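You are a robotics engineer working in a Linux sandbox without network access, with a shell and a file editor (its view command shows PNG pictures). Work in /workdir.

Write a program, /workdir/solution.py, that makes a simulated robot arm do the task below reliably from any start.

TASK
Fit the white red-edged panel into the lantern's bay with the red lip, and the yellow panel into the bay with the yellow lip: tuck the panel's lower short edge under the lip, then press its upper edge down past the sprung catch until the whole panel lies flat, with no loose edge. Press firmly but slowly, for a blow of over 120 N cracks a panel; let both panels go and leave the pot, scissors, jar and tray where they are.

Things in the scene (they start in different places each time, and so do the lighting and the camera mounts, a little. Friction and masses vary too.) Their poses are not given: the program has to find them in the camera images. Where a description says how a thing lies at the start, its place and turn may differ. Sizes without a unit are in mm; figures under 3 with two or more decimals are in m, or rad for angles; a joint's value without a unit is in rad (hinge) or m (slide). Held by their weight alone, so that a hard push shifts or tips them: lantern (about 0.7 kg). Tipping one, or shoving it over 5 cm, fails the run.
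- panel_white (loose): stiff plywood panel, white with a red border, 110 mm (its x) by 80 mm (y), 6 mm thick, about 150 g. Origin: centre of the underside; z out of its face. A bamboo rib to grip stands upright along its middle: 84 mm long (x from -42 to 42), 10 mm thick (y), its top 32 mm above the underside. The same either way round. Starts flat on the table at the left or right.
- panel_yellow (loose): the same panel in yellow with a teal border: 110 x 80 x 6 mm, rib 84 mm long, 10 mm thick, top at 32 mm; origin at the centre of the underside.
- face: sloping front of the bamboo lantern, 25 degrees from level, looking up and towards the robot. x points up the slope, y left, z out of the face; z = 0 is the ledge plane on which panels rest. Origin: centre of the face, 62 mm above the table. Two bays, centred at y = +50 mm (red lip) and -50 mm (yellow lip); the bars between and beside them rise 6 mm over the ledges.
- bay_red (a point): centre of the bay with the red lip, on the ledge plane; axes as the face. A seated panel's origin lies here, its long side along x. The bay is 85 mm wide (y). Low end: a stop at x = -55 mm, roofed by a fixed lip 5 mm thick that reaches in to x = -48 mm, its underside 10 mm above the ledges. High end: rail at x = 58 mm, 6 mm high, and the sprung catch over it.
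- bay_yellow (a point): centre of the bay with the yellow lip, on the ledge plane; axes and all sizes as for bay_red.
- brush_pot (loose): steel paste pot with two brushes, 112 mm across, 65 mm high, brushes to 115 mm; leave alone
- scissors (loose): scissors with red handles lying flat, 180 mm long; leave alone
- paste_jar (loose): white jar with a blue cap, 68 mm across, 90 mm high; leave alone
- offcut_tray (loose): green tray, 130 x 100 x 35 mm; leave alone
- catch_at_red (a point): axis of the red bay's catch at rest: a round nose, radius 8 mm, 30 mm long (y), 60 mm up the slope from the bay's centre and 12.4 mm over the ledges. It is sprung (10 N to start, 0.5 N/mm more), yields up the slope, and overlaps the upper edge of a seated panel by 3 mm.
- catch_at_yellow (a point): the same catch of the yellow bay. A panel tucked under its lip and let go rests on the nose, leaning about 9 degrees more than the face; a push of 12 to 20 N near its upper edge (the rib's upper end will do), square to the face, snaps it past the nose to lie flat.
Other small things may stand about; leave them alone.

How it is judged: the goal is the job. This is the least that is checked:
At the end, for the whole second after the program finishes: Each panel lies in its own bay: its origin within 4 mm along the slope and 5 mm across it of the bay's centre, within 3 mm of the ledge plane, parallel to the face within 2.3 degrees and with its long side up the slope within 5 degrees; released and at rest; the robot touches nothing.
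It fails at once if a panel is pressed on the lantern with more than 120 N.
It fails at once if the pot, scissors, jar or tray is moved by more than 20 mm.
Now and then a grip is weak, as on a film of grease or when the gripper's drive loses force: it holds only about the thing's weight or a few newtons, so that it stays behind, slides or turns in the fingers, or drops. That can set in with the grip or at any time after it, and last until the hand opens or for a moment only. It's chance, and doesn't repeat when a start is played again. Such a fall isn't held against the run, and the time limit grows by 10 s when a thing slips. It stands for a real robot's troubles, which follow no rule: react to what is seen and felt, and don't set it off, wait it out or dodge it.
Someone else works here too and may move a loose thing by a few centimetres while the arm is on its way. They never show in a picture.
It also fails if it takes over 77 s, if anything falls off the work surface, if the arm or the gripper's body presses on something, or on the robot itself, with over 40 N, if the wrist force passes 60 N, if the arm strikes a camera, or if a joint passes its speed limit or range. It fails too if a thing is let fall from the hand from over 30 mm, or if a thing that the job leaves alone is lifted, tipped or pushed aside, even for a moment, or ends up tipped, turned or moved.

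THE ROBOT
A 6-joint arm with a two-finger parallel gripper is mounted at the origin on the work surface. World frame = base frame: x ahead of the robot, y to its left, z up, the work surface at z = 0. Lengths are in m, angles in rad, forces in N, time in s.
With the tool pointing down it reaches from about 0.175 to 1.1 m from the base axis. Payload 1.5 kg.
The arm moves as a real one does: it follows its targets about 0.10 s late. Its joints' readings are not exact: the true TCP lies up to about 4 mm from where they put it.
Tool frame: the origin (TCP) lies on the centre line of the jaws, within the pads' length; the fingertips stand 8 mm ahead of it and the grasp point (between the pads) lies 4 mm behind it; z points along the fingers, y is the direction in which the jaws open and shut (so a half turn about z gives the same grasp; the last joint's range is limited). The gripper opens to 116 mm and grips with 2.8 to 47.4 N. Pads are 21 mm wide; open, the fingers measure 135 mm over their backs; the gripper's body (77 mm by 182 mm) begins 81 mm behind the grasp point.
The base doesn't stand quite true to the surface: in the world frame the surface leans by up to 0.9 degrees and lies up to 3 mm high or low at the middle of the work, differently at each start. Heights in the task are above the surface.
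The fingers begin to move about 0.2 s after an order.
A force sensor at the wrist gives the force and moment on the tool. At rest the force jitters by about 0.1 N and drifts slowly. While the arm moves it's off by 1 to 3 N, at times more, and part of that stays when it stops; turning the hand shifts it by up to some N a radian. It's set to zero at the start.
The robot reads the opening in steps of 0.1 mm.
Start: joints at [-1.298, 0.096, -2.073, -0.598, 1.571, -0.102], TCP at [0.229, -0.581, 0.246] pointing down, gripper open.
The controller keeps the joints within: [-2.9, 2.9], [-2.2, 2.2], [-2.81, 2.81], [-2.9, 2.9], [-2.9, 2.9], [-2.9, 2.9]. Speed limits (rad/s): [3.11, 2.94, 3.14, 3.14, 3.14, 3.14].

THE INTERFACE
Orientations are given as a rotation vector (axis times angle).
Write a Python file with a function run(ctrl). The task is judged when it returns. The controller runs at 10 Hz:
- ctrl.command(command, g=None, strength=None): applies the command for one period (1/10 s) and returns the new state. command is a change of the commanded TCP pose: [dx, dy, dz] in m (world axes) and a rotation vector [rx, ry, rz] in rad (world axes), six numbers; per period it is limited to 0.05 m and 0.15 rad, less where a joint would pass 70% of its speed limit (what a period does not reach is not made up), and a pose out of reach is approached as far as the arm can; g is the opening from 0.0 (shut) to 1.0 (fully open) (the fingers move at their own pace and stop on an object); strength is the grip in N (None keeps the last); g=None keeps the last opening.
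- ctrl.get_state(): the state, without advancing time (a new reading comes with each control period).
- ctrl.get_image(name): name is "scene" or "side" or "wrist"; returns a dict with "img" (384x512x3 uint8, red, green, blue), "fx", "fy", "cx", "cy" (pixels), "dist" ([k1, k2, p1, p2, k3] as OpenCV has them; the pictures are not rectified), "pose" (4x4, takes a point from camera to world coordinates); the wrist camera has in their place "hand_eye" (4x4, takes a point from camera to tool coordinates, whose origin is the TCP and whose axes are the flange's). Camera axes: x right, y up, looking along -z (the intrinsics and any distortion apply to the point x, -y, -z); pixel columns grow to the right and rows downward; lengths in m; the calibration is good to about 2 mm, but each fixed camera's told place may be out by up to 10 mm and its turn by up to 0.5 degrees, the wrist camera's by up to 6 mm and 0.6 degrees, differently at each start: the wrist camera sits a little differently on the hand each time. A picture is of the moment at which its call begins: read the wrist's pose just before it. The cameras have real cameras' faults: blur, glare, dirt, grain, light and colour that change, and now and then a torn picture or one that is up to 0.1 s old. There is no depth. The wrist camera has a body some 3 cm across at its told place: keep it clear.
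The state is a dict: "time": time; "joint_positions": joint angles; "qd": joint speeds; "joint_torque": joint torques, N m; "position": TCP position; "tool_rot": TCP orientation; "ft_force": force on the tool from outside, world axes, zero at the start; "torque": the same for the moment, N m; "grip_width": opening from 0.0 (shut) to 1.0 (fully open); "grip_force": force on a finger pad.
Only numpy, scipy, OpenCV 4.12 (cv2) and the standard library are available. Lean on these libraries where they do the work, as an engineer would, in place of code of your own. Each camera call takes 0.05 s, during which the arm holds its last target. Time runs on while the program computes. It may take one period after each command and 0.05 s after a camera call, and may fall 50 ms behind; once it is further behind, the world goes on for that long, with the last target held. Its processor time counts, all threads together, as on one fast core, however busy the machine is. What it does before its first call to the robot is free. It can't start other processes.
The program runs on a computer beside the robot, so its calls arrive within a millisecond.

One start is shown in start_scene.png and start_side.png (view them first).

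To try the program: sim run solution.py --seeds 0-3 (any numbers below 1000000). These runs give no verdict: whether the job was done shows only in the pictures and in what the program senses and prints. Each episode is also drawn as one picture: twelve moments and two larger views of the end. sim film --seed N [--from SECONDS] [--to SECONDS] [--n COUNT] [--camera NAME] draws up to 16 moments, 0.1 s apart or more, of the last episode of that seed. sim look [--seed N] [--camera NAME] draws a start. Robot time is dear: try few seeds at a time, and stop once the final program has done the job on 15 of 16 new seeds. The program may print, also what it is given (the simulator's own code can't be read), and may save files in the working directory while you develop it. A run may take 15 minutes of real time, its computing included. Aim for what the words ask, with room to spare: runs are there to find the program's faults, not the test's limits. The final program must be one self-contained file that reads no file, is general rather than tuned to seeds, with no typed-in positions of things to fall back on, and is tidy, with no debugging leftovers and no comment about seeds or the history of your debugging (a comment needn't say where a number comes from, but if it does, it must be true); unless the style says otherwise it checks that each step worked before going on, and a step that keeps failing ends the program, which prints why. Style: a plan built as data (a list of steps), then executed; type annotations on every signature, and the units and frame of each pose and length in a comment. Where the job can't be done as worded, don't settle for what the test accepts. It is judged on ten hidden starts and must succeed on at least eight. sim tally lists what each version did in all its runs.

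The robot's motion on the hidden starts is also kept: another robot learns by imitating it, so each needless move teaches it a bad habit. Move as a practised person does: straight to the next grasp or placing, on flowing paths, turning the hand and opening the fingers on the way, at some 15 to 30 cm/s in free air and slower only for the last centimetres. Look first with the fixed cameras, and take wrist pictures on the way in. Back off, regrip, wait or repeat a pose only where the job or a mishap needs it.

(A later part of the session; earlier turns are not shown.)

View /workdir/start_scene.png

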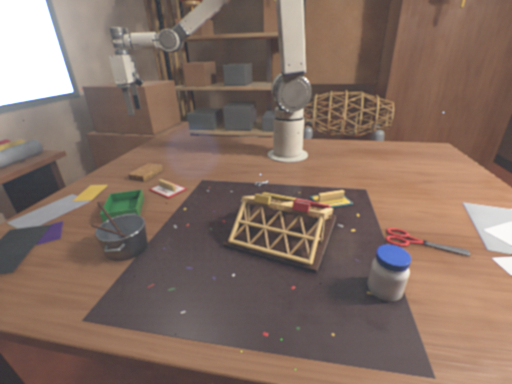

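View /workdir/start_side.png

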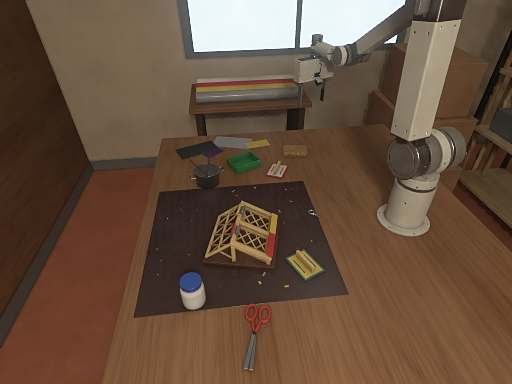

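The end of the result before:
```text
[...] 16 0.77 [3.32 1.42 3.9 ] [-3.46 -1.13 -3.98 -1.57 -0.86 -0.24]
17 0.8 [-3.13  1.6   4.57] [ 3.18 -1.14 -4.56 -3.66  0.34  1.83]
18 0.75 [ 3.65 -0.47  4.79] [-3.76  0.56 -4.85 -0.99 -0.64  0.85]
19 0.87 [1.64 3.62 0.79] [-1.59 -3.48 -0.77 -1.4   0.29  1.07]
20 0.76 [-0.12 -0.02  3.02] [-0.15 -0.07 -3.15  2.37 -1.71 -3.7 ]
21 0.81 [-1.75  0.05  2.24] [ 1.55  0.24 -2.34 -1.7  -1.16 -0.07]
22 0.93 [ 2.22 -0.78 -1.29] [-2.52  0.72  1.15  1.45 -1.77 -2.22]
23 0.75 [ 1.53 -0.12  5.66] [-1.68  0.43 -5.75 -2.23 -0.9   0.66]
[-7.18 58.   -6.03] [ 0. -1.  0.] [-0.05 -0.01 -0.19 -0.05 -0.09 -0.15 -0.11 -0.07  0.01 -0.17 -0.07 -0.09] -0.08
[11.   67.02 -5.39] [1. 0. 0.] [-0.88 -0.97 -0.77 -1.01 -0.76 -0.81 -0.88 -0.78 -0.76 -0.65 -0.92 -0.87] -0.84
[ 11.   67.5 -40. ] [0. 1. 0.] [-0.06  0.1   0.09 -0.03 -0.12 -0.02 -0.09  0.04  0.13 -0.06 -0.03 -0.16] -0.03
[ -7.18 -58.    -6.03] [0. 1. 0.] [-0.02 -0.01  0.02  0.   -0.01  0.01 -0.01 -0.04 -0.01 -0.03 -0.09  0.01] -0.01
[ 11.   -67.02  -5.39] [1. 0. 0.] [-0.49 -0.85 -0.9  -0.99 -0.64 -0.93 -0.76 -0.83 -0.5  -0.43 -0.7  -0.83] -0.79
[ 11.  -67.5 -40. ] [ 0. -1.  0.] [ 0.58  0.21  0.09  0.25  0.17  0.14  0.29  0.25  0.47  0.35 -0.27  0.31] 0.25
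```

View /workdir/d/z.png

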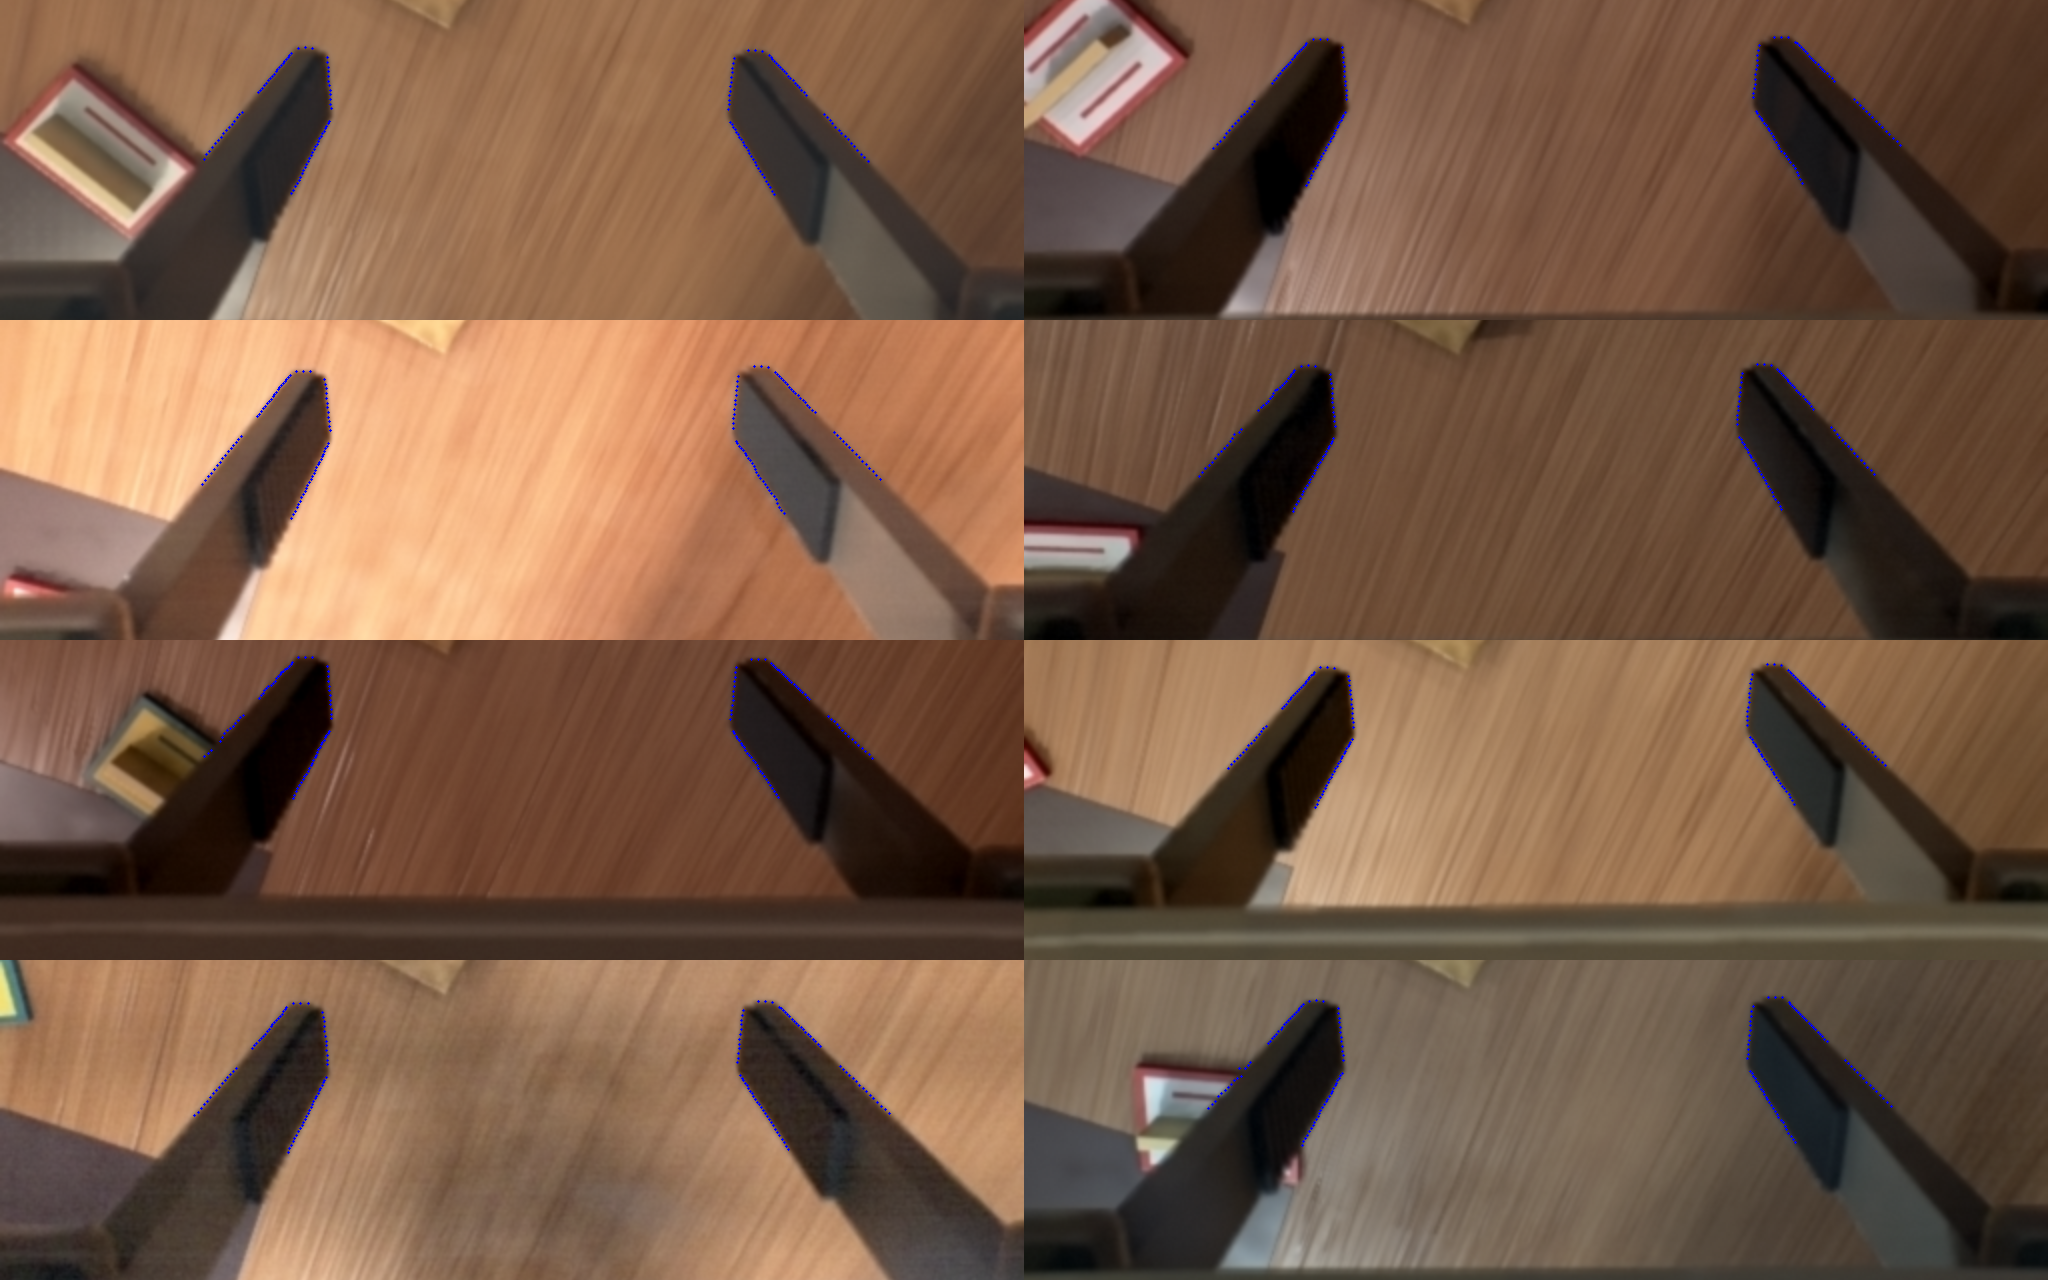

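```bash
cd /workdir; cat > solution.py <<'E'
"""Fits two panels into the lantern's bays: grip the rib, tuck under the lip, let go, press home.

Poses are 4x4 matrices in m. Angles are in rad, forces in N and times in s. Frames:
  world  the robot's base: x ahead, y left, z up
  hand   the tool frame turned half about its x axis: origin at the TCP, z back along the fingers
  panel  centre of the underside: x along the rib, z out of its face
  face   centre of the lantern's front, on the ledge plane: x up the slope, y left, z out of it
  bay    the face frame moved along y to the centre of a bay
"""
from __future__ import annotations

from dataclasses import dataclass, field
from itertools import product
from typing import Any, Callable, Iterator, Sequence

import cv2
import numpy as np
from numpy.linalg import inv, norm
from scipy.interpolate import CubicHermiteSpline
from scipy.ndimage import maximum_filter
from scipy.spatial.transform import Rotation

cv2.setNumThreads(1)

Array = np.ndarray
Triple = Sequence[float]
MM = 1e-3
DEG = np.pi / 180
FLIP = np.diag([1.0, -1, -1, 1])  # half turn about x: tool to hand, and told camera to OpenCV camera


# ---------------------------------------------------------------- poses

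def pose(xyz: Triple = (0, 0, 0), yaw: float = 0.0, rise: float = 0.0, roll: float = 0.0) -> Array:
    """Pose at xyz (m), turned by yaw about z, its x axis raised by rise, then rolled about that (rad)."""
    out = np.eye(4)
    out[:3, :3] = Rotation.from_euler("ZYX", [yaw, -rise, roll]).as_matrix()
    out[:3, 3] = xyz
    return out


def angles(frame: Array) -> Array:
    """Yaw, rise and roll (rad) of a pose."""
    return Rotation.from_matrix(frame[:3, :3]).as_euler("ZYX") * (1, -1, 1)


def from_twist(twist: Array) -> Array:
    """Pose from a shift (m) and a rotation vector (rad), six numbers."""
    out = np.eye(4)
    out[:3, :3] = Rotation.from_rotvec(twist[3:]).as_matrix()
    out[:3, 3] = twist[:3]
    return out


def change(start: Array, end: Array) -> Array:
    """Shift (m) and rotation vector (rad) from one pose to another, along their parent's axes."""
    return np.r_[end[:3, 3] - start[:3, 3], Rotation.from_matrix(end[:3, :3] @ start[:3, :3].T).as_rotvec()]


def shifted(frame: Array, shift: Triple) -> Array:
    """A pose moved by shift (m) along its parent's axes."""
    out = frame.copy()
    out[:3, 3] += shift
    return out


def apply(frame: Array, points: Array) -> Array:
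    """Points (m) of a frame, expressed in that frame's parent."""
    return np.asarray(points) @ frame[:3, :3].T + frame[:3, 3]


# ---------------------------------------------------------------- what things look like

WHITE, RED, YELLOW, TEAL = (225, 225, 215), (205, 55, 60), (225, 195, 60), (45, 115, 105)  # RGB
BAMBOO, LEDGE, LATTICE = (235, 205, 130), (175, 135, 85), (105, 85, 70)
DARK, STEEL, GROUND = (70, 55, 55), (120, 120, 120), (140, 105, 80)


@dataclass(frozen=True)
class Box:
    """A block of one colour; its spans are in mm, in the frame of its model."""
    x: tuple[float, float]
    y: tuple[float, float]
    z: tuple[float, float]
    colour: Triple = DARK

    def corners(self) -> Array:
        """The eight corners (m, model frame)."""
        return np.array(list(product(self.x, self.y, self.z))) * MM


@dataclass(frozen=True)
class Model:
    """The look of a thing, in its own frame."""
    boxes: list[Box]    # painted in this order to make a template
    edges: Array        # rows made by edge()
    screens: list[Box]  # parts that hide edges and whose own shading varies


def edge(start: Triple, end: Triple, outward: Triple, contrast: Triple, brink: bool = False,
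         pitch: float = 4.0) -> Array:
    """Points every pitch mm from start to end (mm, model frame), one row each.

    A row holds the point (m), unit vectors along the edge and from its inner to its outer side, the
    unit RGB difference inner minus outer, and whether it is a brink: the top of a wall, which is
    sharp only while that wall faces away from the camera.
    """
    span = np.subtract(end, start)
    points = np.linspace(start, end, max(2, round(norm(span) / pitch))) * MM
    rest = np.r_[span / norm(span), outward, np.divide(contrast, norm(contrast)), brink]
    return np.c_[points, np.tile(rest, (len(points), 1))]


SLAB = Box((-55, 55), (-40, 40), (0, 6))      # panel frame
RIB = Box((-42, 42), (-5, 5), (6, 32), BAMBOO)  # panel frame
LANTERN_BULK = Box((-70, 70), (-107, 107), (-30, 10))  # face frame


def panel_model(fill: Triple, border: Triple) -> Model:
    """A panel (panel frame) with the given colours of its field and of its border and stripes."""
    paint = np.subtract(fill, border)
    rim = np.array([1, -2, 1]) * np.sign(np.dot(border, [1, -2, 1]))
    boxes = [Box((-64, 64), (-49, 49), (0, 0), GROUND), Box(SLAB.x, SLAB.y, SLAB.z, border),
             Box((-49, 49), (-34, 34), (6, 6), fill)]
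    rows = []
    for s in (-1, 1):
        boxes.append(Box((-30, 30), (s * 20, s * 24), (6, 6), border))
        rows += [edge((-46, s * 34, 6), (46, s * 34, 6), (0, s, 0), paint),
                 edge((s * 49, -31, 6), (s * 49, 31, 6), (s, 0, 0), paint, pitch=2.5),
                 edge((-26, s * 20, 6), (26, s * 20, 6), (0, s, 0), paint),
                 edge((-26, s * 23.8, 6), (26, s * 23.8, 6), (0, -s, 0), paint),
                 edge((-52, s * 40, 6), (52, s * 40, 6), (0, s, 0), rim, True),
                 edge((s * 55, -37, 6), (s * 55, 37, 6), (s, 0, 0), rim, True)]
    return Model(boxes + [RIB], np.vstack(rows), [RIB])


def lantern_model() -> Model:
    """The lantern's front (face frame)."""
    light = np.subtract(BAMBOO, DARK)
    boxes = [Box((-80, 72), (-118, 118), (0, 0), DARK), Box((-70, 71), (-107.5, 107.5), (-6, 6), BAMBOO)]
    rows = [edge((-67, 0, 15), (-51, 0, 15), (0, -1, 0), np.subtract(RED, YELLOW), pitch=2.5)]
    for s, colour in ((1, RED), (-1, YELLOW)):
        mid = s * 50
        boxes += [Box((-55, 58), (mid - 42.5, mid + 42.5), (3, 3), LEDGE),
                  Box((-45, 50), (mid - 32.5, mid + 32.5), (0, 0), LATTICE),
                  Box((74, 80), (mid - 20, mid + 20), (0, 18), colour),
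                  Box((53, 67), (mid - 15, mid + 15), (6, 19), STEEL),
                  Box((-70, -48), (0, s * 100), (10, 15), colour)]
        rows += [edge((-44, s * 107.5, 6), (67, s * 107.5, 6), (0, s, 0), light, True),
                 edge((71, s * 80, 6), (71, s * 105, 6), (1, 0, 0), light, True, 2.5),
                 edge((71, s * 2, 6), (71, s * 22, 6), (1, 0, 0), light, True, 2.5),
                 edge((-70, s * 3, 15), (-70, s * 97, 15), (-1, 0, 0), np.subtract(colour, DARK), True),
                 edge((-48, s * 3, 15), (-48, s * 97, 15), (1, 0, 0), np.subtract(colour, DARK), pitch=8),
                 edge((-42, s * 7.5, 6), (54, s * 7.5, 6), (0, s, 0), light, True),
                 edge((-42, s * 92.5, 6), (54, s * 92.5, 6), (0, -s, 0), light, True),
                 edge((58, s * 10, 6), (58, s * 26, 6), (-1, 0, 0), light, True),
                 edge((58, s * 74, 6), (58, s * 90, 6), (-1, 0, 0), light, True)]
    return Model(boxes, np.vstack(rows), [])


def fingers_model() -> Model:
    """The outline of the fully open fingers as the wrist camera sees it (hand frame)."""
    shade = np.subtract(DARK, GROUND)
    rows = []
    for s in (-1, 1):
        rows += [edge((8, s * 58, -8), (-8, s * 58, -8), (0, -s, 0), shade, pitch=1.5),
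                 edge((-10.5, s * 58, -5), (-10.5, s * 58, 30), (0, -s, 0), shade, pitch=1.5),
                 edge((10.5, s * 62, -8), (10.5, s * 66, -8), (1, 0, 0), shade, pitch=1),
                 edge((10.5, s * 67, -5), (11, s * 67.8, 50), (0, s, 0), shade, pitch=2)]
    return Model([], np.vstack(rows), [])


def hand_boxes(opening: float) -> list[Box]:
    """The parts of the gripper that show in the wrist camera (hand frame), at an opening in m."""
    inner = opening / MM / 2
    return [Box((-24, 16), (-91, 91), (80, 100))] + [
        Box((-12, 12), (s * inner, s * (inner + 10)), (-8, 85)) for s in (-1, 1)]


LANTERN = lantern_model()


# ---------------------------------------------------------------- vision

CHANNELS = np.array([[0.5, -1, 0.5], [0.5, 0.5, -1], [0.3, 0.3, 0.3]], np.float32)  # red, yellow, light
SEARCH_LEVEL = 6 * MM  # model frame: height of the panels' faces and of the lantern's bars


class View:
    """One picture with its calibration, and a mask of what is hidden in it."""

    def __init__(self, shot: dict[str, Any], camera: Array) -> None:
        """camera: pose of the camera (x right, y up, looking along -z) in the world."""
        self.image = cv2.GaussianBlur(shot["img"].astype(np.float32), (0, 0), 0.6)
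        self.matrix = np.array([[shot["fx"], 0, shot["cx"]], [0, shot["fy"], shot["cy"]], [0, 0, 1]])
        self.distortion = np.asarray(shot["dist"], float)
        self.camera = camera @ FLIP  # OpenCV's axes, world frame
        self.hidden = np.zeros(self.image.shape[:2], np.uint8)

    def project(self, points: Array) -> Array:
        """Pixels of world points (m)."""
        local = apply(inv(self.camera), points)
        local[:, 2] = np.maximum(local[:, 2], 0.02)
        return cv2.projectPoints(local, np.zeros(3), np.zeros(3), self.matrix, self.distortion)[0][:, 0]

    def masked(self, frame: Array, boxes: Sequence[Box]) -> Array:
        """The hidden mask with the outlines added of boxes whose model is at frame (world)."""
        mask = self.hidden.copy()
        for box in boxes:
            pixels = self.project(apply(frame, box.corners())).clip(-5000, 5000)
            hull = cv2.convexHull(pixels.round().astype(np.int32))
            cv2.fillConvexPoly(mask, hull, 1)
            cv2.polylines(mask, [hull], True, 1, 3)
        return mask


def sample(image: Array, pixels: Array, outside: float = 0.0) -> Array:
    """Values of an image at a grid of pixels (rows x columns x 2)."""
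    return cv2.remap(image, pixels.astype(np.float32), None, cv2.INTER_LINEAR, borderValue=(outside,) * 3)


def match(view: View, model: Model, plane: Array, slack: Array, turns: Sequence[Array], grain: float) -> Array:
    """Correlation (turn x row x column) of a model with the picture, rectified on to a plane.

    plane: world pose at the middle of the map; slack: cells to each side along its x and y;
    turns: poses of the model in that frame; grain: m per cell.
    """
    level = plane @ pose((0, 0, SEARCH_LEVEL))
    eye = apply(inv(level), view.camera[:3, 3])  # m, in the frame of level
    corners = np.array([[apply(turn, box.corners()) for box in model.boxes] for turn in turns])
    corners[..., 2] -= SEARCH_LEVEL
    outlines = (eye[:2] + (corners[..., :2] - eye[:2]) * eye[2] / (eye[2] - corners[..., 2:])) / grain
    half = np.ceil(np.abs(outlines).max(axis=(0, 1, 2))).astype(int).clip(1, 80)
    to_camera = (inv(view.camera) @ level)[:3]
    homography = np.c_[to_camera[:, :2] * grain, to_camera @ (*(-(half + slack) * grain), 0, 1)]
    pixels, _ = cv2.initUndistortRectifyMap(view.matrix, view.distortion, inv(homography), np.eye(3),
                                            tuple(2 * (half + slack) + 1), cv2.CV_32FC2)
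    scores = np.zeros((len(turns), *(2 * slack[::-1] + 1)), np.float32)
    seen = sample(view.hidden, pixels, 1) == 0
    if not seen.any():
        return scores
    flat = sample(view.image, pixels)
    flat[~seen] = flat[seen].mean(axis=0)
    noise = (0.03 * flat.mean() + 0.1) ** 2
    channels = cv2.split(cv2.transform(flat, CHANNELS))
    for score, shapes in zip(scores, outlines):
        canvas = np.empty((*(4 * (2 * half[::-1] + 1)), 4), np.uint8)
        cv2.rectangle(canvas, (0, 0), canvas.shape[1::-1], (*GROUND, 0), cv2.FILLED)
        for box, shape in zip(model.boxes, shapes):
            hull = cv2.convexHull((4 * (shape + half + 0.5)).astype(np.int32))
            cv2.fillConvexPoly(canvas, hull, (*box.colour, 0 if box in model.screens else 255))
        canvas = cv2.resize(canvas, None, fx=0.25, fy=0.25, interpolation=cv2.INTER_AREA).astype(np.float32)
        weight = np.float32(canvas[..., 3] > 150)
        weight /= max(weight.sum(), 1)
        wanted = cv2.split(cv2.GaussianBlur(cv2.transform(canvas[..., :3], CHANNELS), (0, 0), 0.8))
        for have, want in zip(channels, wanted):
            want = want - np.sum(want * weight)
            mean, square, cross = (cv2.matchTemplate(a, b, cv2.TM_CCORR) for a, b in (
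                (have, weight), (have ** 2, weight), (have, want * weight)))
            score += cross / np.sqrt((np.abs(square - mean ** 2) + noise) * (np.sum(want ** 2 * weight) + 1)) / 3
    return scores


def search(views: Sequence[View], model: Model, plane: Array, reach: tuple[float, float],
           turns: Sequence[Array], grain: float = 4 * MM) -> tuple[float, Array]:
    """Best match (score up to 1, world pose) within +-reach (m) of a plane's origin (world).

    The first view fixes the place; a second, which may disagree by a few cm, supports it.
    """
    slack = np.ceil(np.array(reach) / grain).astype(int)
    scores, *others = (match(view, model, plane, slack, turns, grain) for view in views)
    for other in others:
        scores = 0.6 * scores + 0.4 * maximum_filter(other, (1, round(0.035 / grain), round(0.06 / grain)))
    turn, row, column = np.unravel_index(scores.argmax(), scores.shape)
    return float(scores.max()), plane @ pose((*(((column, row) - slack) * grain), 0)) @ turns[turn]


def find_edges(view: View, model: Model, frame: Array, reach: int) -> tuple[Array, Array, Array, int]:
    """Looks up to reach pixels across each visible edge point of a model at frame (world).

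    Returns the points that were found (m, model frame), the unit normal and the pixel of each in
    the picture, and how many points were looked for.
    """
    points, along, outward, contrast, brink = np.split(model.edges, [3, 6, 9, 12], axis=1)
    wall_shows = np.sum((apply(inv(frame), view.camera[:3, 3]) - points) * outward, axis=1) > 0
    pixel, ahead, out = np.split(view.project(apply(frame, np.vstack(
        [points, points + along * MM, points + outward * MM]))), 3)
    tangent = (ahead - pixel) / (norm(ahead - pixel, axis=1, keepdims=True) + 1e-9)
    normal = tangent[:, ::-1] * (1, -1)
    normal *= np.sign(np.sum(normal * (out - pixel), axis=1, keepdims=True))
    steps = np.arange(-reach - 1.5, reach + 1.6, 0.5)  # pixels
    line = pixel[:, None] + steps[:, None] * normal[:, None]
    covered = sample(view.masked(frame, model.screens), line[:, np.abs(steps) <= 2], 1).any(axis=1)
    visible = ~covered & ~(wall_shows & (brink[:, 0] > 0))
    profile = sum(sample(view.image, line + side * tangent[:, None]) for side in (-1.5, 0, 1.5)) / 3
    profile = np.einsum("ijk,ik->ij", profile, contrast)
    slope, steps = profile[:, :-4] - profile[:, 4:], steps[3:-3]
    left, mid, right = slope[:, :-2], slope[:, 1:-1], slope[:, 2:]
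    peaks = mid * (mid > left) * (mid >= right) * (1 - 0.5 * (steps / reach) ** 2)
    at = np.arange(len(points)), peaks.argmax(axis=1)
    found = visible & (peaks[at] > 4)
    offset = steps[at[1]] + 0.25 * (left[at] - right[at]) / np.minimum(left[at] - 2 * mid[at] + right[at], -1e-6)
    return points[found], normal[found], (pixel + offset[:, None] * normal)[found], int(visible.sum())


def fit(view: View, model: Model, guess: Array, sigma: Triple, reaches: Sequence[int] = (7, 4, 2)
        ) -> tuple[float, Array]:
    """Refines a model's world pose on the picture's edges; returns the share that agree, and the pose.

    sigma: how far the guess may be out along (mm) and about (degrees) the model's own axes;
    reaches: how far to look for the edges in each round (pixels).
    """
    stiffness = (np.array(sigma) * np.repeat([MM, DEG], 3)) ** -2.0
    twist, share, nudge = np.zeros(6), 0.0, 1e-5
    for reach in reaches:
        points, normal, pixel, count = find_edges(view, model, guess @ from_twist(twist), reach)
        if len(points) < 25:
            return 0.0, guess
        nudged = [apply(guess @ from_twist(twist + d), points) for d in np.vstack([np.zeros(6), nudge * np.eye(6)])]
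        miss = np.einsum("kij,ij->ki", view.project(np.vstack(nudged)).reshape(7, -1, 2) - pixel, normal)
        jacobian, left = (miss[1:] - miss[0]).T / nudge, miss[0]
        for scale in np.geomspace(reach / 2, max(0.6, reach / 6), 6):
            weighted = jacobian.T / (1 + (left / scale) ** 2) ** 2
            step = np.linalg.solve(weighted @ jacobian + np.diag(stiffness), -weighted @ miss[0] - stiffness * twist)
            left = miss[0] + jacobian @ step
        twist, share = twist + step, np.sum(np.abs(left) < 1) / count
    return float(share), guess @ from_twist(twist)


# ---------------------------------------------------------------- the arm

PERIOD = 0.1        # s
FULL_OPENING = 0.116  # m
GRIP_FORCE = 40.0   # N
PACE = 0.2          # m/s, mean speed of a move in free air
TURN_PACE = 0.8     # rad/s, mean rate of turn


class Arm:
    """The robot, moved by world poses of the hand frame."""

    def __init__(self, ctrl: Any) -> None:
        self.ctrl = ctrl
        self.state = ctrl.get_state()
        self.wanted = self.hand       # world: where the hand should be
        self.commanded = self.hand    # world: wanted, with the trim added
        self.trim = np.zeros(6)       # m and rad, world: makes up for the servos' steady error
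        self.rates = np.zeros(6)      # m/s (world) and rad/s (yaw, rise, roll) at the end of the last path
        self.jaws = FULL_OPENING      # m, the opening ordered
        self.mount_fix = np.eye(4)    # hand frame: takes the wrist camera's told pose to its true one

    @property
    def hand(self) -> Array:
        """World pose of the hand, as the joints read."""
        return from_twist(np.r_[self.state["position"], self.state["tool_rot"]]) @ FLIP

    @property
    def opening(self) -> float:
        """Gap between the pads (m)."""
        return self.state["grip_width"] * FULL_OPENING

    @property
    def force(self) -> Array:
        """Force on the tool (N, world), with the sensor's drift in it."""
        return np.array(self.state["ft_force"])

    def step(self, goal: Array, touching: bool = False) -> None:
        """Heads for goal (world) for one period. The trim is left as it is while touching something."""
        previous, self.wanted = self.wanted, goal
        target = shifted(goal, self.trim[:3])
        target[:3, :3] = Rotation.from_rotvec(self.trim[3:]).as_matrix() @ goal[:3, :3]
        self.state = self.ctrl.command(change(self.commanded, target), self.jaws / FULL_OPENING, GRIP_FORCE)
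        self.commanded = target
        stride = change(previous, goal)
        if not touching and norm(stride[:3]) < 8 * MM and norm(stride[3:]) < 2 * DEG:
            self.trim += 0.3 * (change(self.hand, previous) + 0.1 * stride)  # the hand runs 0.9 periods late

    def hold(self, periods: int = 1) -> None:
        """Stays where it is."""
        self.rates = np.zeros(6)
        for _ in range(periods):
            self.step(self.wanted)

    def path(self, goal: Array, pace: float = PACE, onward: Triple = (0, 0, 0)) -> list[Array]:
        """World poses, one per period, that carry the present motion on smoothly to goal (world).

        pace: mean speed (m/s); onward: velocity (m/s, world) with which the goal is passed.
        """
        start, end = (np.r_[frame[:3, 3], angles(frame)] for frame in (self.wanted, goal))
        seconds = max(norm((end - start)[:3]) / pace, norm((end - start)[3:]) / TURN_PACE, 2 * PERIOD)
        count = int(np.ceil(seconds / PERIOD - 0.25))
        final = np.r_[onward, 0, 0, 0]
        spline = CubicHermiteSpline([0, count * PERIOD], [start, end], [self.rates, final])
        self.rates = final
        return [pose(row[:3], *row[3:]) for row in spline(PERIOD * np.arange(1, count + 1))]

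    def wrist_view(self) -> View:
        """A wrist picture, placed in the world, with the gripper masked out."""
        self.state = self.ctrl.get_state()
        shot = self.ctrl.get_image("wrist")
        view = View(shot, self.hand @ self.mount_fix @ FLIP @ shot["hand_eye"])
        view.hidden = view.masked(self.hand, hand_boxes(self.opening))
        return view

    def fixed_views(self) -> list[View]:
        """Pictures of the two fixed cameras, the sharper one first."""
        shots = [self.ctrl.get_image(name) for name in ("side", "scene")]
        return [View(shot, shot["pose"]) for shot in shots]

#STEPS
E
cat > steps.py <<'E'

# ---------------------------------------------------------------- the job

SLOPE = 25 * DEG
FACE_HEIGHT = 62 * MM                # of the face's centre above the table
GRASP = pose((0, 0, 20 * MM))        # hand in the panel frame: fingertips 6 mm clear of its face
PICK_OPENING = 46 * MM
PRESS_OPENING = 24 * MM
GOOD_FIT = 0.6


class Failed(Exception):
    pass


@dataclass
class Panel:
    name: str
    model: Model
    bay_y: float
    place: Array = field(default_factory=pose)
    held: Array = field(default_factory=lambda: inv(GRASP))


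@dataclass
class Cell:
    arm: Arm
    face: Array = field(default_factory=pose)

    def bay(self, panel):
        return self.face @ pose((0, panel.bay_y, 0))


def show(name, T, sh=0):
    print(f"  {name} {sh:.2f} {(T[:3,3]/MM).round(1)} {(angles(T)/DEG).round(1)}")


def survey(cell, panels):
    arm = cell.arm
    views = arm.fixed_views()
    view = arm.wrist_view()
    view.hidden[:] = 0
    share, seen = fit(view, fingers_model(), arm.hand, (5, 5, 5, .2, .2, .3), (14, 8, 4, 2, 2))
    arm.mount_fix = inv(seen) @ arm.hand
    show("mount", arm.mount_fix, share)
    score, face = search(views[:1], LANTERN, pose((0.58, 0, FACE_HEIGHT)), (0.22, 0.25),
                         [pose(yaw=a * DEG, rise=SLOPE) for a in range(-40, 41, 8)], 5 * MM)
    share, cell.face = fit(views[0], LANTERN, face, (10, 10, 2, .3, 1, 3), (3, 2, 2))
    show("face", cell.face, share)
    for view in views:
        view.hidden = view.masked(cell.face, [LANTERN_BULK])
    for panel in panels:
        score, panel.place = max((search(views, panel.model, pose((0.45, y, 0)), (0.22, 0.25),
                                  [pose(yaw=a * DEG) for a in range(-90, 90, 15)]) for y in (-0.26, 0.26)), key=lambda r: r[0])
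        show(panel.name, panel.place, score)


def follow(arm, path):
    for goal in path:
        arm.step(goal)


def look_panel(cell, panel):
    view = cell.arm.wrist_view()
    share, place = fit(view, panel.model, panel.place, (10, 10, 10, 1, 1, 10))
    if share < 0.75:
        _, place = search([view], panel.model, panel.place, (.06, .06), [pose(yaw=a * DEG) for a in (-24, -12, 0, 12, 24)])
        share, place = fit(view, panel.model, place, (10, 10, 10, 1, 1, 10), (8, 6, 4, 2))
    show("panel", place, share)
    panel.place = place


def look_both(cell, panel, first):
    arm = cell.arm
    view = arm.wrist_view()
    share, place = fit(view, panel.model, arm.hand @ panel.held, (10, 3, 10, .5, 10, .5))
    panel.held = inv(arm.hand) @ place
    show("held", panel.held, share)
    view.hidden = view.masked(place, [SLAB, RIB])
    face = cell.face
    if first:
        _, face = search([view], LANTERN, face, (.04, .04), [pose()])
    share, cell.face = fit(view, LANTERN, face, (10, 10, 10, .7, .7, 3), (10, 6, 4, 2) if first else (7, 4, 2))
    show("face", cell.face, share)


def leaning(x, z, lean):
    return pose((x * MM, 0, z * MM), rise=lean * DEG) @ pose((55 * MM, 0, 0))


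def look_in_bay(cell, panel, guess):
    view = cell.arm.wrist_view()
    share, place = fit(view, panel.model, cell.bay(panel) @ guess, (5, 5, 5, 2, 5, 2))
    view.hidden = view.masked(place, [SLAB, RIB])
    s2, face = fit(view, LANTERN, cell.face, (5, 5, 5, .5, .5, 2))
    show("face", face, s2)
    cell.face = face
    show("inbay", inv(cell.bay(panel)) @ place, share)
    show("lowedge", inv(cell.bay(panel)) @ place @ pose((-55 * MM, 0, 0)), share)


def run(ctrl):
    arm = Arm(ctrl)
    cell = Cell(arm)
    panels = [Panel("white", panel_model(WHITE, RED), 50 * MM), Panel("yellow", panel_model(YELLOW, TEAL), -50 * MM)]
    survey(cell, panels)
    panels.sort(key=lambda p: norm(change(arm.hand, p.place)[:3]))
    for i, panel in enumerate(panels):
        y0, y1 = angles(arm.hand)[0], angles(cell.face)[0]
        panel.place = min((panel.place, panel.place @ pose(yaw=np.pi)), key=lambda f: (angles(f)[0] - y0) ** 2 + (angles(f)[0] - y1) ** 2)
        arm.jaws = PICK_OPENING
        follow(arm, arm.path(panel.place @ pose((0, 0, .12)), onward=(0, 0, -.1)))
        look_panel(cell, panel)
        follow(arm, arm.path(panel.place @ pose((0, 0, .055)), .1, onward=(0, 0, -.06)))
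        look_panel(cell, panel)
        follow(arm, arm.path(panel.place @ GRASP, .06))
        arm.jaws = 0
        arm.hold(6)
        print("grip", arm.opening, arm.state["grip_force"])
        follow(arm, arm.path(shifted(arm.wanted, (0, 0, .09)), .13, (0, 0, .12)))
        down = -cell.face[:3, 2]
        follow(arm, arm.path(cell.bay(panel) @ leaning(-55, 55, 15) @ inv(panel.held), onward=.06 * down))
        look_both(cell, panel, i == 0)
        follow(arm, arm.path(cell.bay(panel) @ leaning(-38, 14, 15) @ inv(panel.held), .06))
        arm.hold(2)
        look_both(cell, panel, False)
        bias = arm.force
        bay = cell.bay(panel)
        def feel():
            return (arm.force - bias) @ bay[:3, :3]
        def log(tag):
            T = inv(bay) @ arm.hand @ panel.held @ pose((-55 * MM, 0, 0))
            W = inv(bay) @ arm.wanted @ panel.held @ pose((-55 * MM, 0, 0))
            print(tag, round(arm.state["time"], 2), (T[:3, 3] / MM).round(1), (W[:3, 3] / MM).round(1), (angles(T) / DEG).round(1), feel().round(1))
        for goal in arm.path(bay @ leaning(-42, 2.5, 15) @ inv(panel.held), .025):
            arm.step(goal); log("down")
        z = 2.5
        while feel()[2] < 6 and z > -4:
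            z -= .4
            arm.step(bay @ leaning(-42, z, 15) @ inv(panel.held), True); log("touch")
        z += 1.2
        x = -42
        while feel()[0] < 6 and x > -57:
            x -= 1 if x > -50 else .4
            arm.step(bay @ leaning(x, z, 15 + (x + 42) * .35) @ inv(panel.held), True); log("slide")
        arm.jaws = PRESS_OPENING
        for _ in range(4):
            arm.step(arm.wanted, True); log("open")
        look_in_bay(cell, panel, leaning(-54, 0, 9))
        follow(arm, arm.path(bay @ pose((35 * MM, 0, 34 * MM)), .06))
        arm.hold(1)
        bias = arm.force
        z = 34
        while feel()[2] < 30 and z > 9:
            z -= .8
            arm.step(bay @ pose((35 * MM, 0, z * MM)), True)
            print("press", round(z, 1), ((inv(bay) @ arm.hand)[:3, 3] / MM).round(1), feel().round(1))
        follow(arm, arm.path(bay @ pose((10 * MM, 0, .08)), .12))
        arm.hold(2)
        look_in_bay(cell, panel, pose())
E
cat > wrap.py <<'E'


# ---- development wrapper
import pickle as _pk
_run = run
class _Rec:
    def __init__(s, c): s.c = c; s.log = []; s.shots = []
    def get_state(s): return s.c.get_state()
    def command(s, d, g=None, strength=None):
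        st = s.c.command(d, g, strength); s.log.append((st, np.array(d), g)); return st
    def get_image(s, n):
        st = s.c.get_state(); im = s.c.get_image(n); s.shots.append((n, st, im)); return im
def run(ctrl):
    r = _Rec(ctrl)
    np.set_printoptions(suppress=True, linewidth=200)
    try: _run(r)
    finally:
        h = '%06d' % (abs(r.shots[0][2]['pose'][:3, 3].sum()) * 1e9 % 1e6)
        _pk.dump((r.log, r.shots), open(f'd/r_{h}.pkl', 'wb')); print('id', h)
E
cat > go.sh <<'E'
#!/bin/bash
sim run dev.py --seeds $1 > d/log.txt; cat d/log.txt
grep -E "^seed|^ *id " d/log.txt | awk '/^seed/{s=$2;sub(":","",s)} /^ *id /{print "mv d/r_"$NF".pkl d/run_"s".pkl"}' | sh
E
chmod +x go.sh; cat solution.py steps.py wrap.py > dev.py; ./go.sh 2
```

```text
seed 2: ran (35.19 s, 0.14 s of it while the program computed)
  peaks (forces smoothed over 0.04 s; joint_speed as a share of its limit): {'wrist_N': 18.02, 'joint_speed': 0.39}; upsets: ['panel_white was moved 19 mm at 1.7 s']
  printed:
      mount 1.00 [4.7 0.8 0.1] [0.2 0.  0.2]
      face 0.82 [600.1  35.1  61.9] [-14.   25.2  -0.7]
      white 0.75 [ 454. -288.    0.] [-30.  -0.   0.]
      yellow 0.78 [462. 408.   0.] [-45.  -0.   0.]
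      panel 1.00 [ 456.  -322.7    1.1] [-24.1   0.4   0.2]
      panel 1.00 [ 455.7 -322.9   -0.4] [-24.    0.2   0.4]
    grip 0.009838303740734355 39.99964356422424
      held 0.98 [ -2.1   0.2 -20.7] [ 0.1 -2.9  0.1]
      face 0.87 [588.8  22.7  64.1] [-14.1  25.2   0.5]
      held 1.00 [ -2.3   0.1 -21.3] [ 0.  -3.1  0.1]
      face 0.96 [589.   22.7  63.7] [-14.2  25.2   0.5]
    down 8.39 [-37.1  -0.8  14.1] [-38.5  -0.1  12.9] [-0. 15.  0.] [ 0.2 -0.  -0.3]
    down 8.49 [-37.3  -0.8  13.6] [-39.5  -0.   10. ] [-0.1 15.   0.1] [ 0.7 -0.4 -0.1]
    down 8.59 [-38.6  -0.7  10.5] [-40.6  -0.    6.6] [-0.1 15.   0.1] [ 0.2 -0.2 -0.7]
    down 8.69 [-40.4  -0.6   6.2] [-41.6  -0.    3.7] [-0.  14.9  0. ] [ 0.3 -0.3 -0.5]
    down 8.79 [-42.3  -0.    2.9] [-42.   -0.    2.5] [ 0.1 14.9  0. ] [ 0.6 -0.5 -0.2]
    touch 8.89 [-43.1   0.6   1.6] [-42.   -0.    2.1] [ 0.1 14.9 -0. ] [ 0.3  0.  -0.2]
    touch 8.99 [-42.8   1.    1.8] [-42.   -0.    1.7] [ 0.1 15.   0. ] [ 0.3 -0.   0.1]
    touch 9.09 [-42.4   1.3   1.9] [-42.   -0.    1.3] [ 0.1 15.   0. ] [ 0.3 -0.1  0. ]
    touch 9.19 [-42.4   1.3   1.6] [-42.   -0.    0.9] [ 0.1 15.   0. ] [ 0.3 -0.1 -0.2]
    touch 9.29 [-42.3   1.3   1.2] [-42.   -0.    0.5] [ 0.1 15.1  0. ] [ 0.4 -0.7  1.7]
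    touch 9.39 [-42.2   1.4   0.9] [-42.   -0.    0.1] [ 0.1 15.1  0. ] [ 0.4 -1.2  4.3]
    touch 9.49 [-42.1   1.4   0.7] [-42.   -0.   -0.3] [ 0.1 15.1  0. ] [ 0.6 -1.3  6.4]
    slide 9.59 [-42.    1.5   0.6] [-43.   -0.    0.9] [ 0.1 15.1  0. ] [ 0.8 -1.3  7.3]
    slide 9.69 [-42.    1.5   0.5] [-44.   -0.    0.9] [ 0.  15.1  0.1] [ 2.1 -1.3  9. ]
    slide 9.79 [-42.2   1.7   0.4] [-45.   -0.    0.9] [ 0.  14.9  0. ] [ 1.8 -1.7 10.1]
    slide 9.89 [-42.5   2.1   0.4] [-46.   -0.    0.9] [ 0.  14.6  0. ] [ 1.1 -1.9  9.8]
    slide 9.99 [-42.6   2.5   0.4] [-47.   -0.    0.9] [ 0.  14.3  0.1] [ 1.9 -2.5  9.8]
    slide 10.09 [-42.7   2.8   0.5] [-48.   -0.    0.9] [ 0.  14.1  0. ] [ 2.8 -3.3  8.5]
    slide 10.19 [-43.2   3.2   0.4] [-49.   -0.    0.9] [ 0.1 13.7  0.1] [ 2.4 -3.3  8.1]
    slide 10.29 [-44.6   3.3   0.4] [-50.   -0.    0.9] [ 0.1 13.4  0.1] [ 2.5 -3.3  7.9]
    slide 10.39 [-45.6   3.4   0.4] [-50.4  -0.    0.9] [ 0.1 13.   0.1] [ 2.3 -3.   7.6]
    slide 10.49 [-46.1   3.5   0.4] [-50.8  -0.    0.9] [ 0.1 12.9  0.1] [ 2.8 -3.4  7.3]
    slide 10.59 [-46.2   3.5   0.5] [-51.2  -0.    0.9] [ 0.1 12.8  0. ] [ 3.9 -4.   7.4]
    slide 10.69 [-46.3   3.7   0.5] [-51.6  -0.    0.9] [ 0.1 12.7  0.1] [ 5.  -3.3  6.9]
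    slide 10.79 [-46.4   3.8   0.6] [-52.   -0.    0.9] [ 0.1 12.6  0.1] [ 5.4 -3.2  6.6]
    slide 10.89 [-47.    4.1   0.5] [-52.4  -0.    0.9] [ 0.1 12.4  0.1] [ 1.9 -2.8  8.3]
    slide 10.99 [-48.    4.1   0.5] [-52.8  -0.    0.9] [ 0.2 12.2  0.1] [ 2.8 -2.3  8.7]
    slide 11.09 [-48.5   4.1   0.6] [-53.2   0.    0.9] [ 0.2 12.1  0.1] [ 2.7 -2.5  8.9]
    slide 11.19 [-48.9   4.1   0.6] [-53.6   0.    0.9] [ 0.2 11.9  0.1] [ 2.8 -2.9  9. ]
    slide 11.29 [-49.3   4.1   0.6] [-54.   -0.    0.9] [ 0.2 11.8  0.1] [ 2.8 -3.1  9.2]
    slide 11.39 [-49.7   4.1   0.6] [-54.4  -0.    0.9] [ 0.2 11.6  0.1] [ 2.7 -3.8  9.1]
    slide 11.49 [-50.1   4.2   0.6] [-54.8  -0.    0.9] [ 0.2 11.5  0.1] [ 2.7 -3.9  8.7]
    slide 11.59 [-50.6   4.3   0.5] [-55.2  -0.    0.9] [ 0.2 11.4  0.1] [ 2.7 -3.3  8.5]
    slide 11.69 [-51.    4.3   0.5] [-55.6  -0.    0.9] [ 0.2 11.2  0.1] [ 2.7 -3.9  8.6]
    slide 11.79 [-51.5   4.5   0.5] [-56.   -0.    0.9] [ 0.2 11.1  0.1] [ 2.9 -3.2  8.6]
    slide 11.89 [-51.9   4.5   0.5] [-56.4  -0.    0.9] [ 0.2 10.9  0.1] [ 2.9 -3.7  8.4]
    slide 11.99 [-52.4   4.6   0.5] [-56.8  -0.    0.9] [ 0.2 10.8  0.1] [ 3.1 -3.1  8.5]
    slide 12.09 [-52.6   4.7   0.6] [-57.2  -0.    0.9] [ 0.2 10.7  0.1] [ 4.  -3.7  7.6]
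    open 12.19 [-52.7   4.8   0.6] [-57.2  -0.    0.9] [ 0.2 10.6  0.1] [ 4.4 -3.2  6.7]
    open 12.29 [-52.7   4.8   0.6] [-57.2  -0.    0.9] [ 0.2 10.6  0.1] [ 4.4 -3.4  6.6]
    open 12.39 [-55.    5.3  -0.4] [-57.2  -0.    0.9] [ 0.3 10.1  0.2] [0.9 0.  1. ]
    open 12.49 [-57.    4.4  -0.2] [-57.2  -0.    0.9] [0.3 9.9 0.1] [ 0.8 -0.5  0.6]
      face 0.94 [589.9  24.5  63.5] [-14.8  25.2   1. ]
      inbay 0.97 [ 0.2  2.4 10.2] [ 0.1  9.8 -0.6]
      lowedge 0.97 [-54.    2.4   0.9] [ 0.1  9.8 -0.6]
    press 33.2 [35.4 -0.  34.7] [-0.6 -0.1 -0. ]
    press 32.4 [37.6  0.6 34.9] [-0.5  0.2  0.6]
    press 31.6 [38.4  0.9 34. ] [0.1 0.2 0.2]
    press 30.8 [37.9  0.8 32.1] [-0.4 -0.2 -0.3]
    press 30.0 [37.7  0.7 30.7] [-0.2 -0.5  8. ]
    press 29.2 [38.4  0.9 30.1] [ 0.1 -0.4  9. ]
    press 28.4 [38.9  1.  29.7] [ 0.1 -0.5 10.8]
    press 27.6 [39.6  1.1 29.2] [ 0.9 -0.4 12.8]
    press 26.8 [40.1  1.2 28.8] [ 0.9 -0.5 14. ]
    press 26.0 [40.4  1.2 28.1] [ 1.2 -0.1 13. ]
    press 25.2 [40.4  1.2 27.2] [ 2.8 -0.2 10.7]
    press 24.4 [40.5  1.1 26.2] [ 3.4 -0.2  7.9]
    press 23.6 [40.4  1.1 25.2] [4.  0.5 6.3]
    press 22.8 [39.6  0.9 23.9] [2.4 0.2 3.5]
    press 22.0 [38.3  0.8 22.5] [1.2 0.1 2.2]
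    press 21.2 [37.9  0.7 21.6] [1.6 0.1 2.7]
    press 20.4 [37.6  0.7 20.8] [1.1 0.2 2.9]
    press 19.6 [37.7  0.7 19.9] [0.6 0.3 3. ]
    press 18.8 [37.8  0.7 19.2] [0.5 0.2 2.5]
    press 18.0 [37.8  0.7 18.3] [0.5 0.4 1.3]
    press 17.2 [37.2  0.7 17.2] [-0.1  0.3  0.5]
    press 16.4 [37.3  0.7 16.5] [-0.4  0.2  0.6]
    press 15.6 [37.7  0.7 15.9] [-0.3  0.2  0.6]
    press 14.8 [37.9  0.8 15.2] [-0.2  0.2  0.5]
    press 14.0 [38.   0.8 14.5] [-0.5  0.3  0.5]
    press 13.2 [38.1  0.8 13.7] [-0.2  0.5  0.5]
    press 12.4 [38.5  0.8 13.3] [-0.9 -0.4  5.6]
    press 11.6 [39.2  0.9 12.9] [-0.7 -0.4  8.4]
    press 10.8 [39.9  1.1 12.5] [ 0.4 -0.6 10. ]
    press 10.0 [40.7  1.2 12.2] [ 0.8 -0.7 12.4]
    press 9.2 [41.4  1.3 11.8] [ 1.  -0.5 14.3]
    press 8.4 [42.2  1.5 11.5] [ 1.7 -1.  16.8]
      face 0.95 [596.9  24.6  64.2] [-16.   25.2   0.8]
      inbay 0.74 [-11.8   1.4   2.9] [0.  0.3 0.9]
      lowedge 0.74 [-66.8   1.4   2.6] [0.  0.3 0.9]
      panel 0.99 [451.5 402.7   6.7] [-40.6  -0.1   0.3]
      panel 0.99 [451.5 402.8   6.5] [-40.5  -0.2   0.4]
    grip 0.009838303740734355 39.98898446559906
      held 0.75 [ -0.9   0.1 -23. ] [ 0.  -0.3  0. ]
      face 0.94 [596.8  24.2  63.7] [-16.   25.2   0.4]
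      held 0.69 [ -0.9   0.1 -23. ] [ 0.  -0.3  0.1]
      face 1.00 [597.   24.1  63.5] [-16.   25.1   0.5]
    down 25.19 [-37.7  -0.3  14.3] [-38.6   0.1  13.1] [-0.1 15.1 -0. ] [0.3 0.  0.1]
    down 25.29 [-38.5  -0.4  13.4] [-39.5   0.   10.2] [-0.  15.1 -0. ] [-0.3  0.1 -0.1]
    down 25.39 [-39.7  -0.4  10.3] [-40.6   0.    6.7] [-0. 15. -0.] [-0.3 -0.1  0.1]
    down 25.49 [-41.1  -0.4   6.2] [-41.6   0.    3.7] [-0.  15.  -0.1] [-0.2 -0.5  0.7]
    down 25.59 [-42.2  -0.3   2.9] [-42.    0.    2.5] [ 0.  14.9 -0.1] [-0.1 -0.   0.1]
    touch 25.69 [-42.5  -0.3   1.7] [-42.   -0.    2.1] [ 0.  14.9 -0.1] [ 0.  -0.2  0.1]
    touch 25.79 [-42.1  -0.3   1.7] [-42.   -0.    1.7] [ 0.  15.  -0.1] [-0.  -0.1  0.1]
    touch 25.89 [-41.6  -0.1   1.8] [-42.   -0.    1.3] [-0. 15. -0.] [0.3 0.  0.1]
    touch 25.99 [-41.6   0.    1.4] [-42.    0.    0.9] [ 0. 15. -0.] [ 0.3 -0.1 -0.1]
    touch 26.09 [-41.8   0.1   0.9] [-42.   -0.    0.5] [ 0. 15.  0.] [ 0.4 -0.3  0.7]
    touch 26.19 [-41.7   0.2   0.6] [-42.    0.    0.1] [ 0.  15.1  0. ] [ 0.2 -0.7  2.5]
    touch 26.29 [-41.6   0.2   0.4] [-42.   -0.   -0.3] [ 0.  15.1  0. ] [-0.1 -1.1  4.7]
    touch 26.39 [-41.4   0.2   0.1] [-42.    0.   -0.7] [ 0.  15.1  0. ] [-0.2 -1.6  7.3]
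    slide 26.49 [-41.4   0.2   0. ] [-43.   -0.    0.5] [ 0.  15.2  0. ] [ 0.5 -2.   8.3]
    slide 26.59 [-41.4   0.4  -0. ] [-44.   -0.    0.5] [ 0.  15.1  0.1] [ 1.5 -1.6  9.5]
    slide 26.69 [-41.7   0.6  -0.1] [-45.   -0.    0.5] [ 0.  14.8  0.1] [ 1.7 -1.5 10.3]
    slide 26.79 [-41.9   0.9  -0.1] [-46.    0.    0.5] [ 0.1 14.6  0.1] [ 1.8 -1.8 10.8]
    slide 26.89 [-42.1   1.1  -0.1] [-47.    0.    0.5] [ 0.1 14.3  0.1] [ 1.8 -1.6 10.7]
    slide 26.99 [-42.3   1.3  -0.1] [-48.    0.    0.5] [ 0.1 14.   0.1] [ 1.4 -1.3 10.8]
    slide 27.09 [-42.5   1.5  -0.1] [-49.   -0.    0.5] [ 0.2 13.7  0.1] [ 1.8 -1.6 10.7]
    slide 27.19 [-42.8   1.7  -0.1] [-50.    0.    0.5] [ 0.2 13.4  0.1] [ 2.  -1.4 10.7]
    slide 27.29 [-43.5   2.   -0.1] [-50.4   0.    0.5] [ 0.2 13.1  0.2] [ 1.9 -0.5 10.1]
    slide 27.39 [-44.2   2.1  -0.1] [-50.8  -0.    0.5] [ 0.2 13.   0.2] [ 1.7 -0.3 10. ]
    slide 27.49 [-44.6   2.1  -0.1] [-51.2   0.    0.5] [ 0.2 12.8  0.2] [ 2.5 -0.5 10.3]
    slide 27.59 [-45.    2.1  -0.1] [-51.6  -0.    0.5] [ 0.2 12.7  0.2] [ 2.4 -0.7 10.6]
    slide 27.69 [-45.4   2.2  -0.1] [-52.   -0.    0.5] [ 0.2 12.5  0.2] [ 2.4 -0.3 10.6]
    slide 27.79 [-45.8   2.2  -0.1] [-52.4  -0.    0.5] [ 0.2 12.4  0.2] [ 2.7 -0.3 10.6]
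    slide 27.89 [-46.2   2.3  -0.1] [-52.8  -0.    0.5] [ 0.2 12.3  0.2] [ 2.6 -0.5 11. ]
    slide 27.99 [-46.5   2.3  -0.1] [-53.2   0.    0.5] [ 0.2 12.1  0.2] [ 2.9 -0.2 10.6]
    slide 28.09 [-46.6   2.3  -0. ] [-53.6  -0.    0.5] [ 0.2 12.   0.2] [ 3.5 -0.5 10.1]
    slide 28.19 [-46.7   2.3   0.1] [-54.    0.    0.5] [ 0.2 11.9  0.2] [ 4.5 -0.8  9.9]
    slide 28.29 [-46.8   2.4   0.1] [-54.4  -0.    0.5] [ 0.2 11.8  0.2] [ 5.2 -1.2  9.7]
    slide 28.39 [-46.8   2.3   0.2] [-54.8  -0.    0.5] [ 0.2 11.7  0.2] [ 5.8 -0.   9.6]
    slide 28.49 [-46.9   2.3   0.2] [-55.2  -0.    0.5] [ 0.2 11.6  0.2] [6.3 0.3 9.2]
    open 28.59 [-46.9   2.3   0.3] [-55.2  -0.    0.5] [ 0.2 11.5  0.2] [6.6 0.1 8.6]
    open 28.69 [-46.9   2.3   0.3] [-55.2  -0.    0.5] [ 0.2 11.5  0.2] [6.8 0.1 8.6]
    open 28.79 [-50.5   2.   -1.1] [-55.2  -0.    0.5] [ 0.2 10.9  0.1] [1.  0.4 1.3]
    open 28.89 [-53.5   1.6  -1.1] [-55.2  -0.    0.5] [ 0.2 10.6  0.1] [0.2 0.5 0.8]
      face 0.99 [597.   24.3  63.4] [-16.   25.2   0.5]
      inbay 0.64 [0.3 2.4 9.8] [-0.   9.9  0.7]
      lowedge 0.64 [-53.9   2.5   0.4] [-0.   9.9  0.7]
    press 33.2 [35.6 -0.  34.7] [-0.6 -0.5 -0.7]
    press 32.4 [37.8  0.3 34.8] [-0.1 -0.7 -0.4]
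    press 31.6 [38.6  0.5 33.9] [ 0.1 -0.5 -0.4]
    press 30.8 [38.1  0.5 32.2] [-0.1  0.  -0.2]
    press 30.0 [38.1  0.6 30.8] [-0.2 -0.5  9. ]
    press 29.2 [38.8  0.7 30.3] [ 0.4 -0.9 10.1]
    press 28.4 [39.4  0.8 29.9] [ 0.7 -1.1 11.8]
    press 27.6 [39.9  0.9 29.4] [ 0.7 -1.  13. ]
    press 26.8 [40.3  0.9 28.8] [ 1.  -1.6 12.8]
    press 26.0 [40.3  1.  27.9] [ 2.9 -1.2  9.5]
    press 25.2 [40.4  1.  27. ] [ 3.6 -1.3  7.1]
    press 24.4 [40.4  1.1 26.1] [ 4.2 -1.1  5.9]
    press 23.6 [39.9  0.9 24.9] [2.8 0.2 3.2]
    press 22.8 [38.6  0.7 23.5] [1.7 0.1 1.7]
    press 22.0 [38.   0.6 22.5] [ 2.1 -0.1  1.8]
    press 21.2 [37.7  0.5 21.6] [1.8 0.1 1.8]
    press 20.4 [37.8  0.6 20.8] [1.2 0.4 1.8]
    press 19.6 [37.9  0.5 20. ] [0.6 0.3 1.6]
    press 18.8 [37.9  0.5 19.2] [1.1 0.5 0.8]
    press 18.0 [37.7  0.5 18.2] [ 0.4 -0.1 -0.5]
    press 17.2 [37.4  0.4 17.4] [-0.1  0.1 -0.6]
    press 16.4 [37.7  0.4 16.7] [-0.2 -0.  -0.4]
    press 15.6 [38.   0.4 16. ] [-0.3 -0.1 -0.3]
    press 14.8 [38.2  0.5 15.3] [-0.1 -0.  -0.5]
    press 14.0 [38.2  0.5 14.5] [-0.1 -0.1 -0.4]
    press 13.2 [38.3  0.6 13.8] [-1.2 -0.3  4.8]
    press 12.4 [38.9  0.6 13.5] [-0.8 -0.6  6.6]
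    press 11.6 [39.6  0.7 13.2] [-0.4 -0.7  8.8]
    press 10.8 [40.4  0.8 12.8] [ 0.  -0.8 10.7]
    press 10.0 [41.1  0.9 12.4] [ 0.7 -0.9 13.1]
    press 9.2 [41.9  1.  12. ] [ 1.  -0.5 15.4]
    press 8.4 [42.6  1.1 11.6] [ 1.8 -1.2 17.4]
      face 0.98 [603.4  22.6  63.7] [-14.7  25.1   0.5]
      inbay 0.48 [-12.5   2.3   1.9] [ 0.1 -0.8  0.2]
      lowedge 0.48 [-67.5   2.2   2.7] [ 0.1 -0.8  0.2]
    id 000614
seed 2 drawn, picture: /workdir/pics/film_27_2.png
1 run
```

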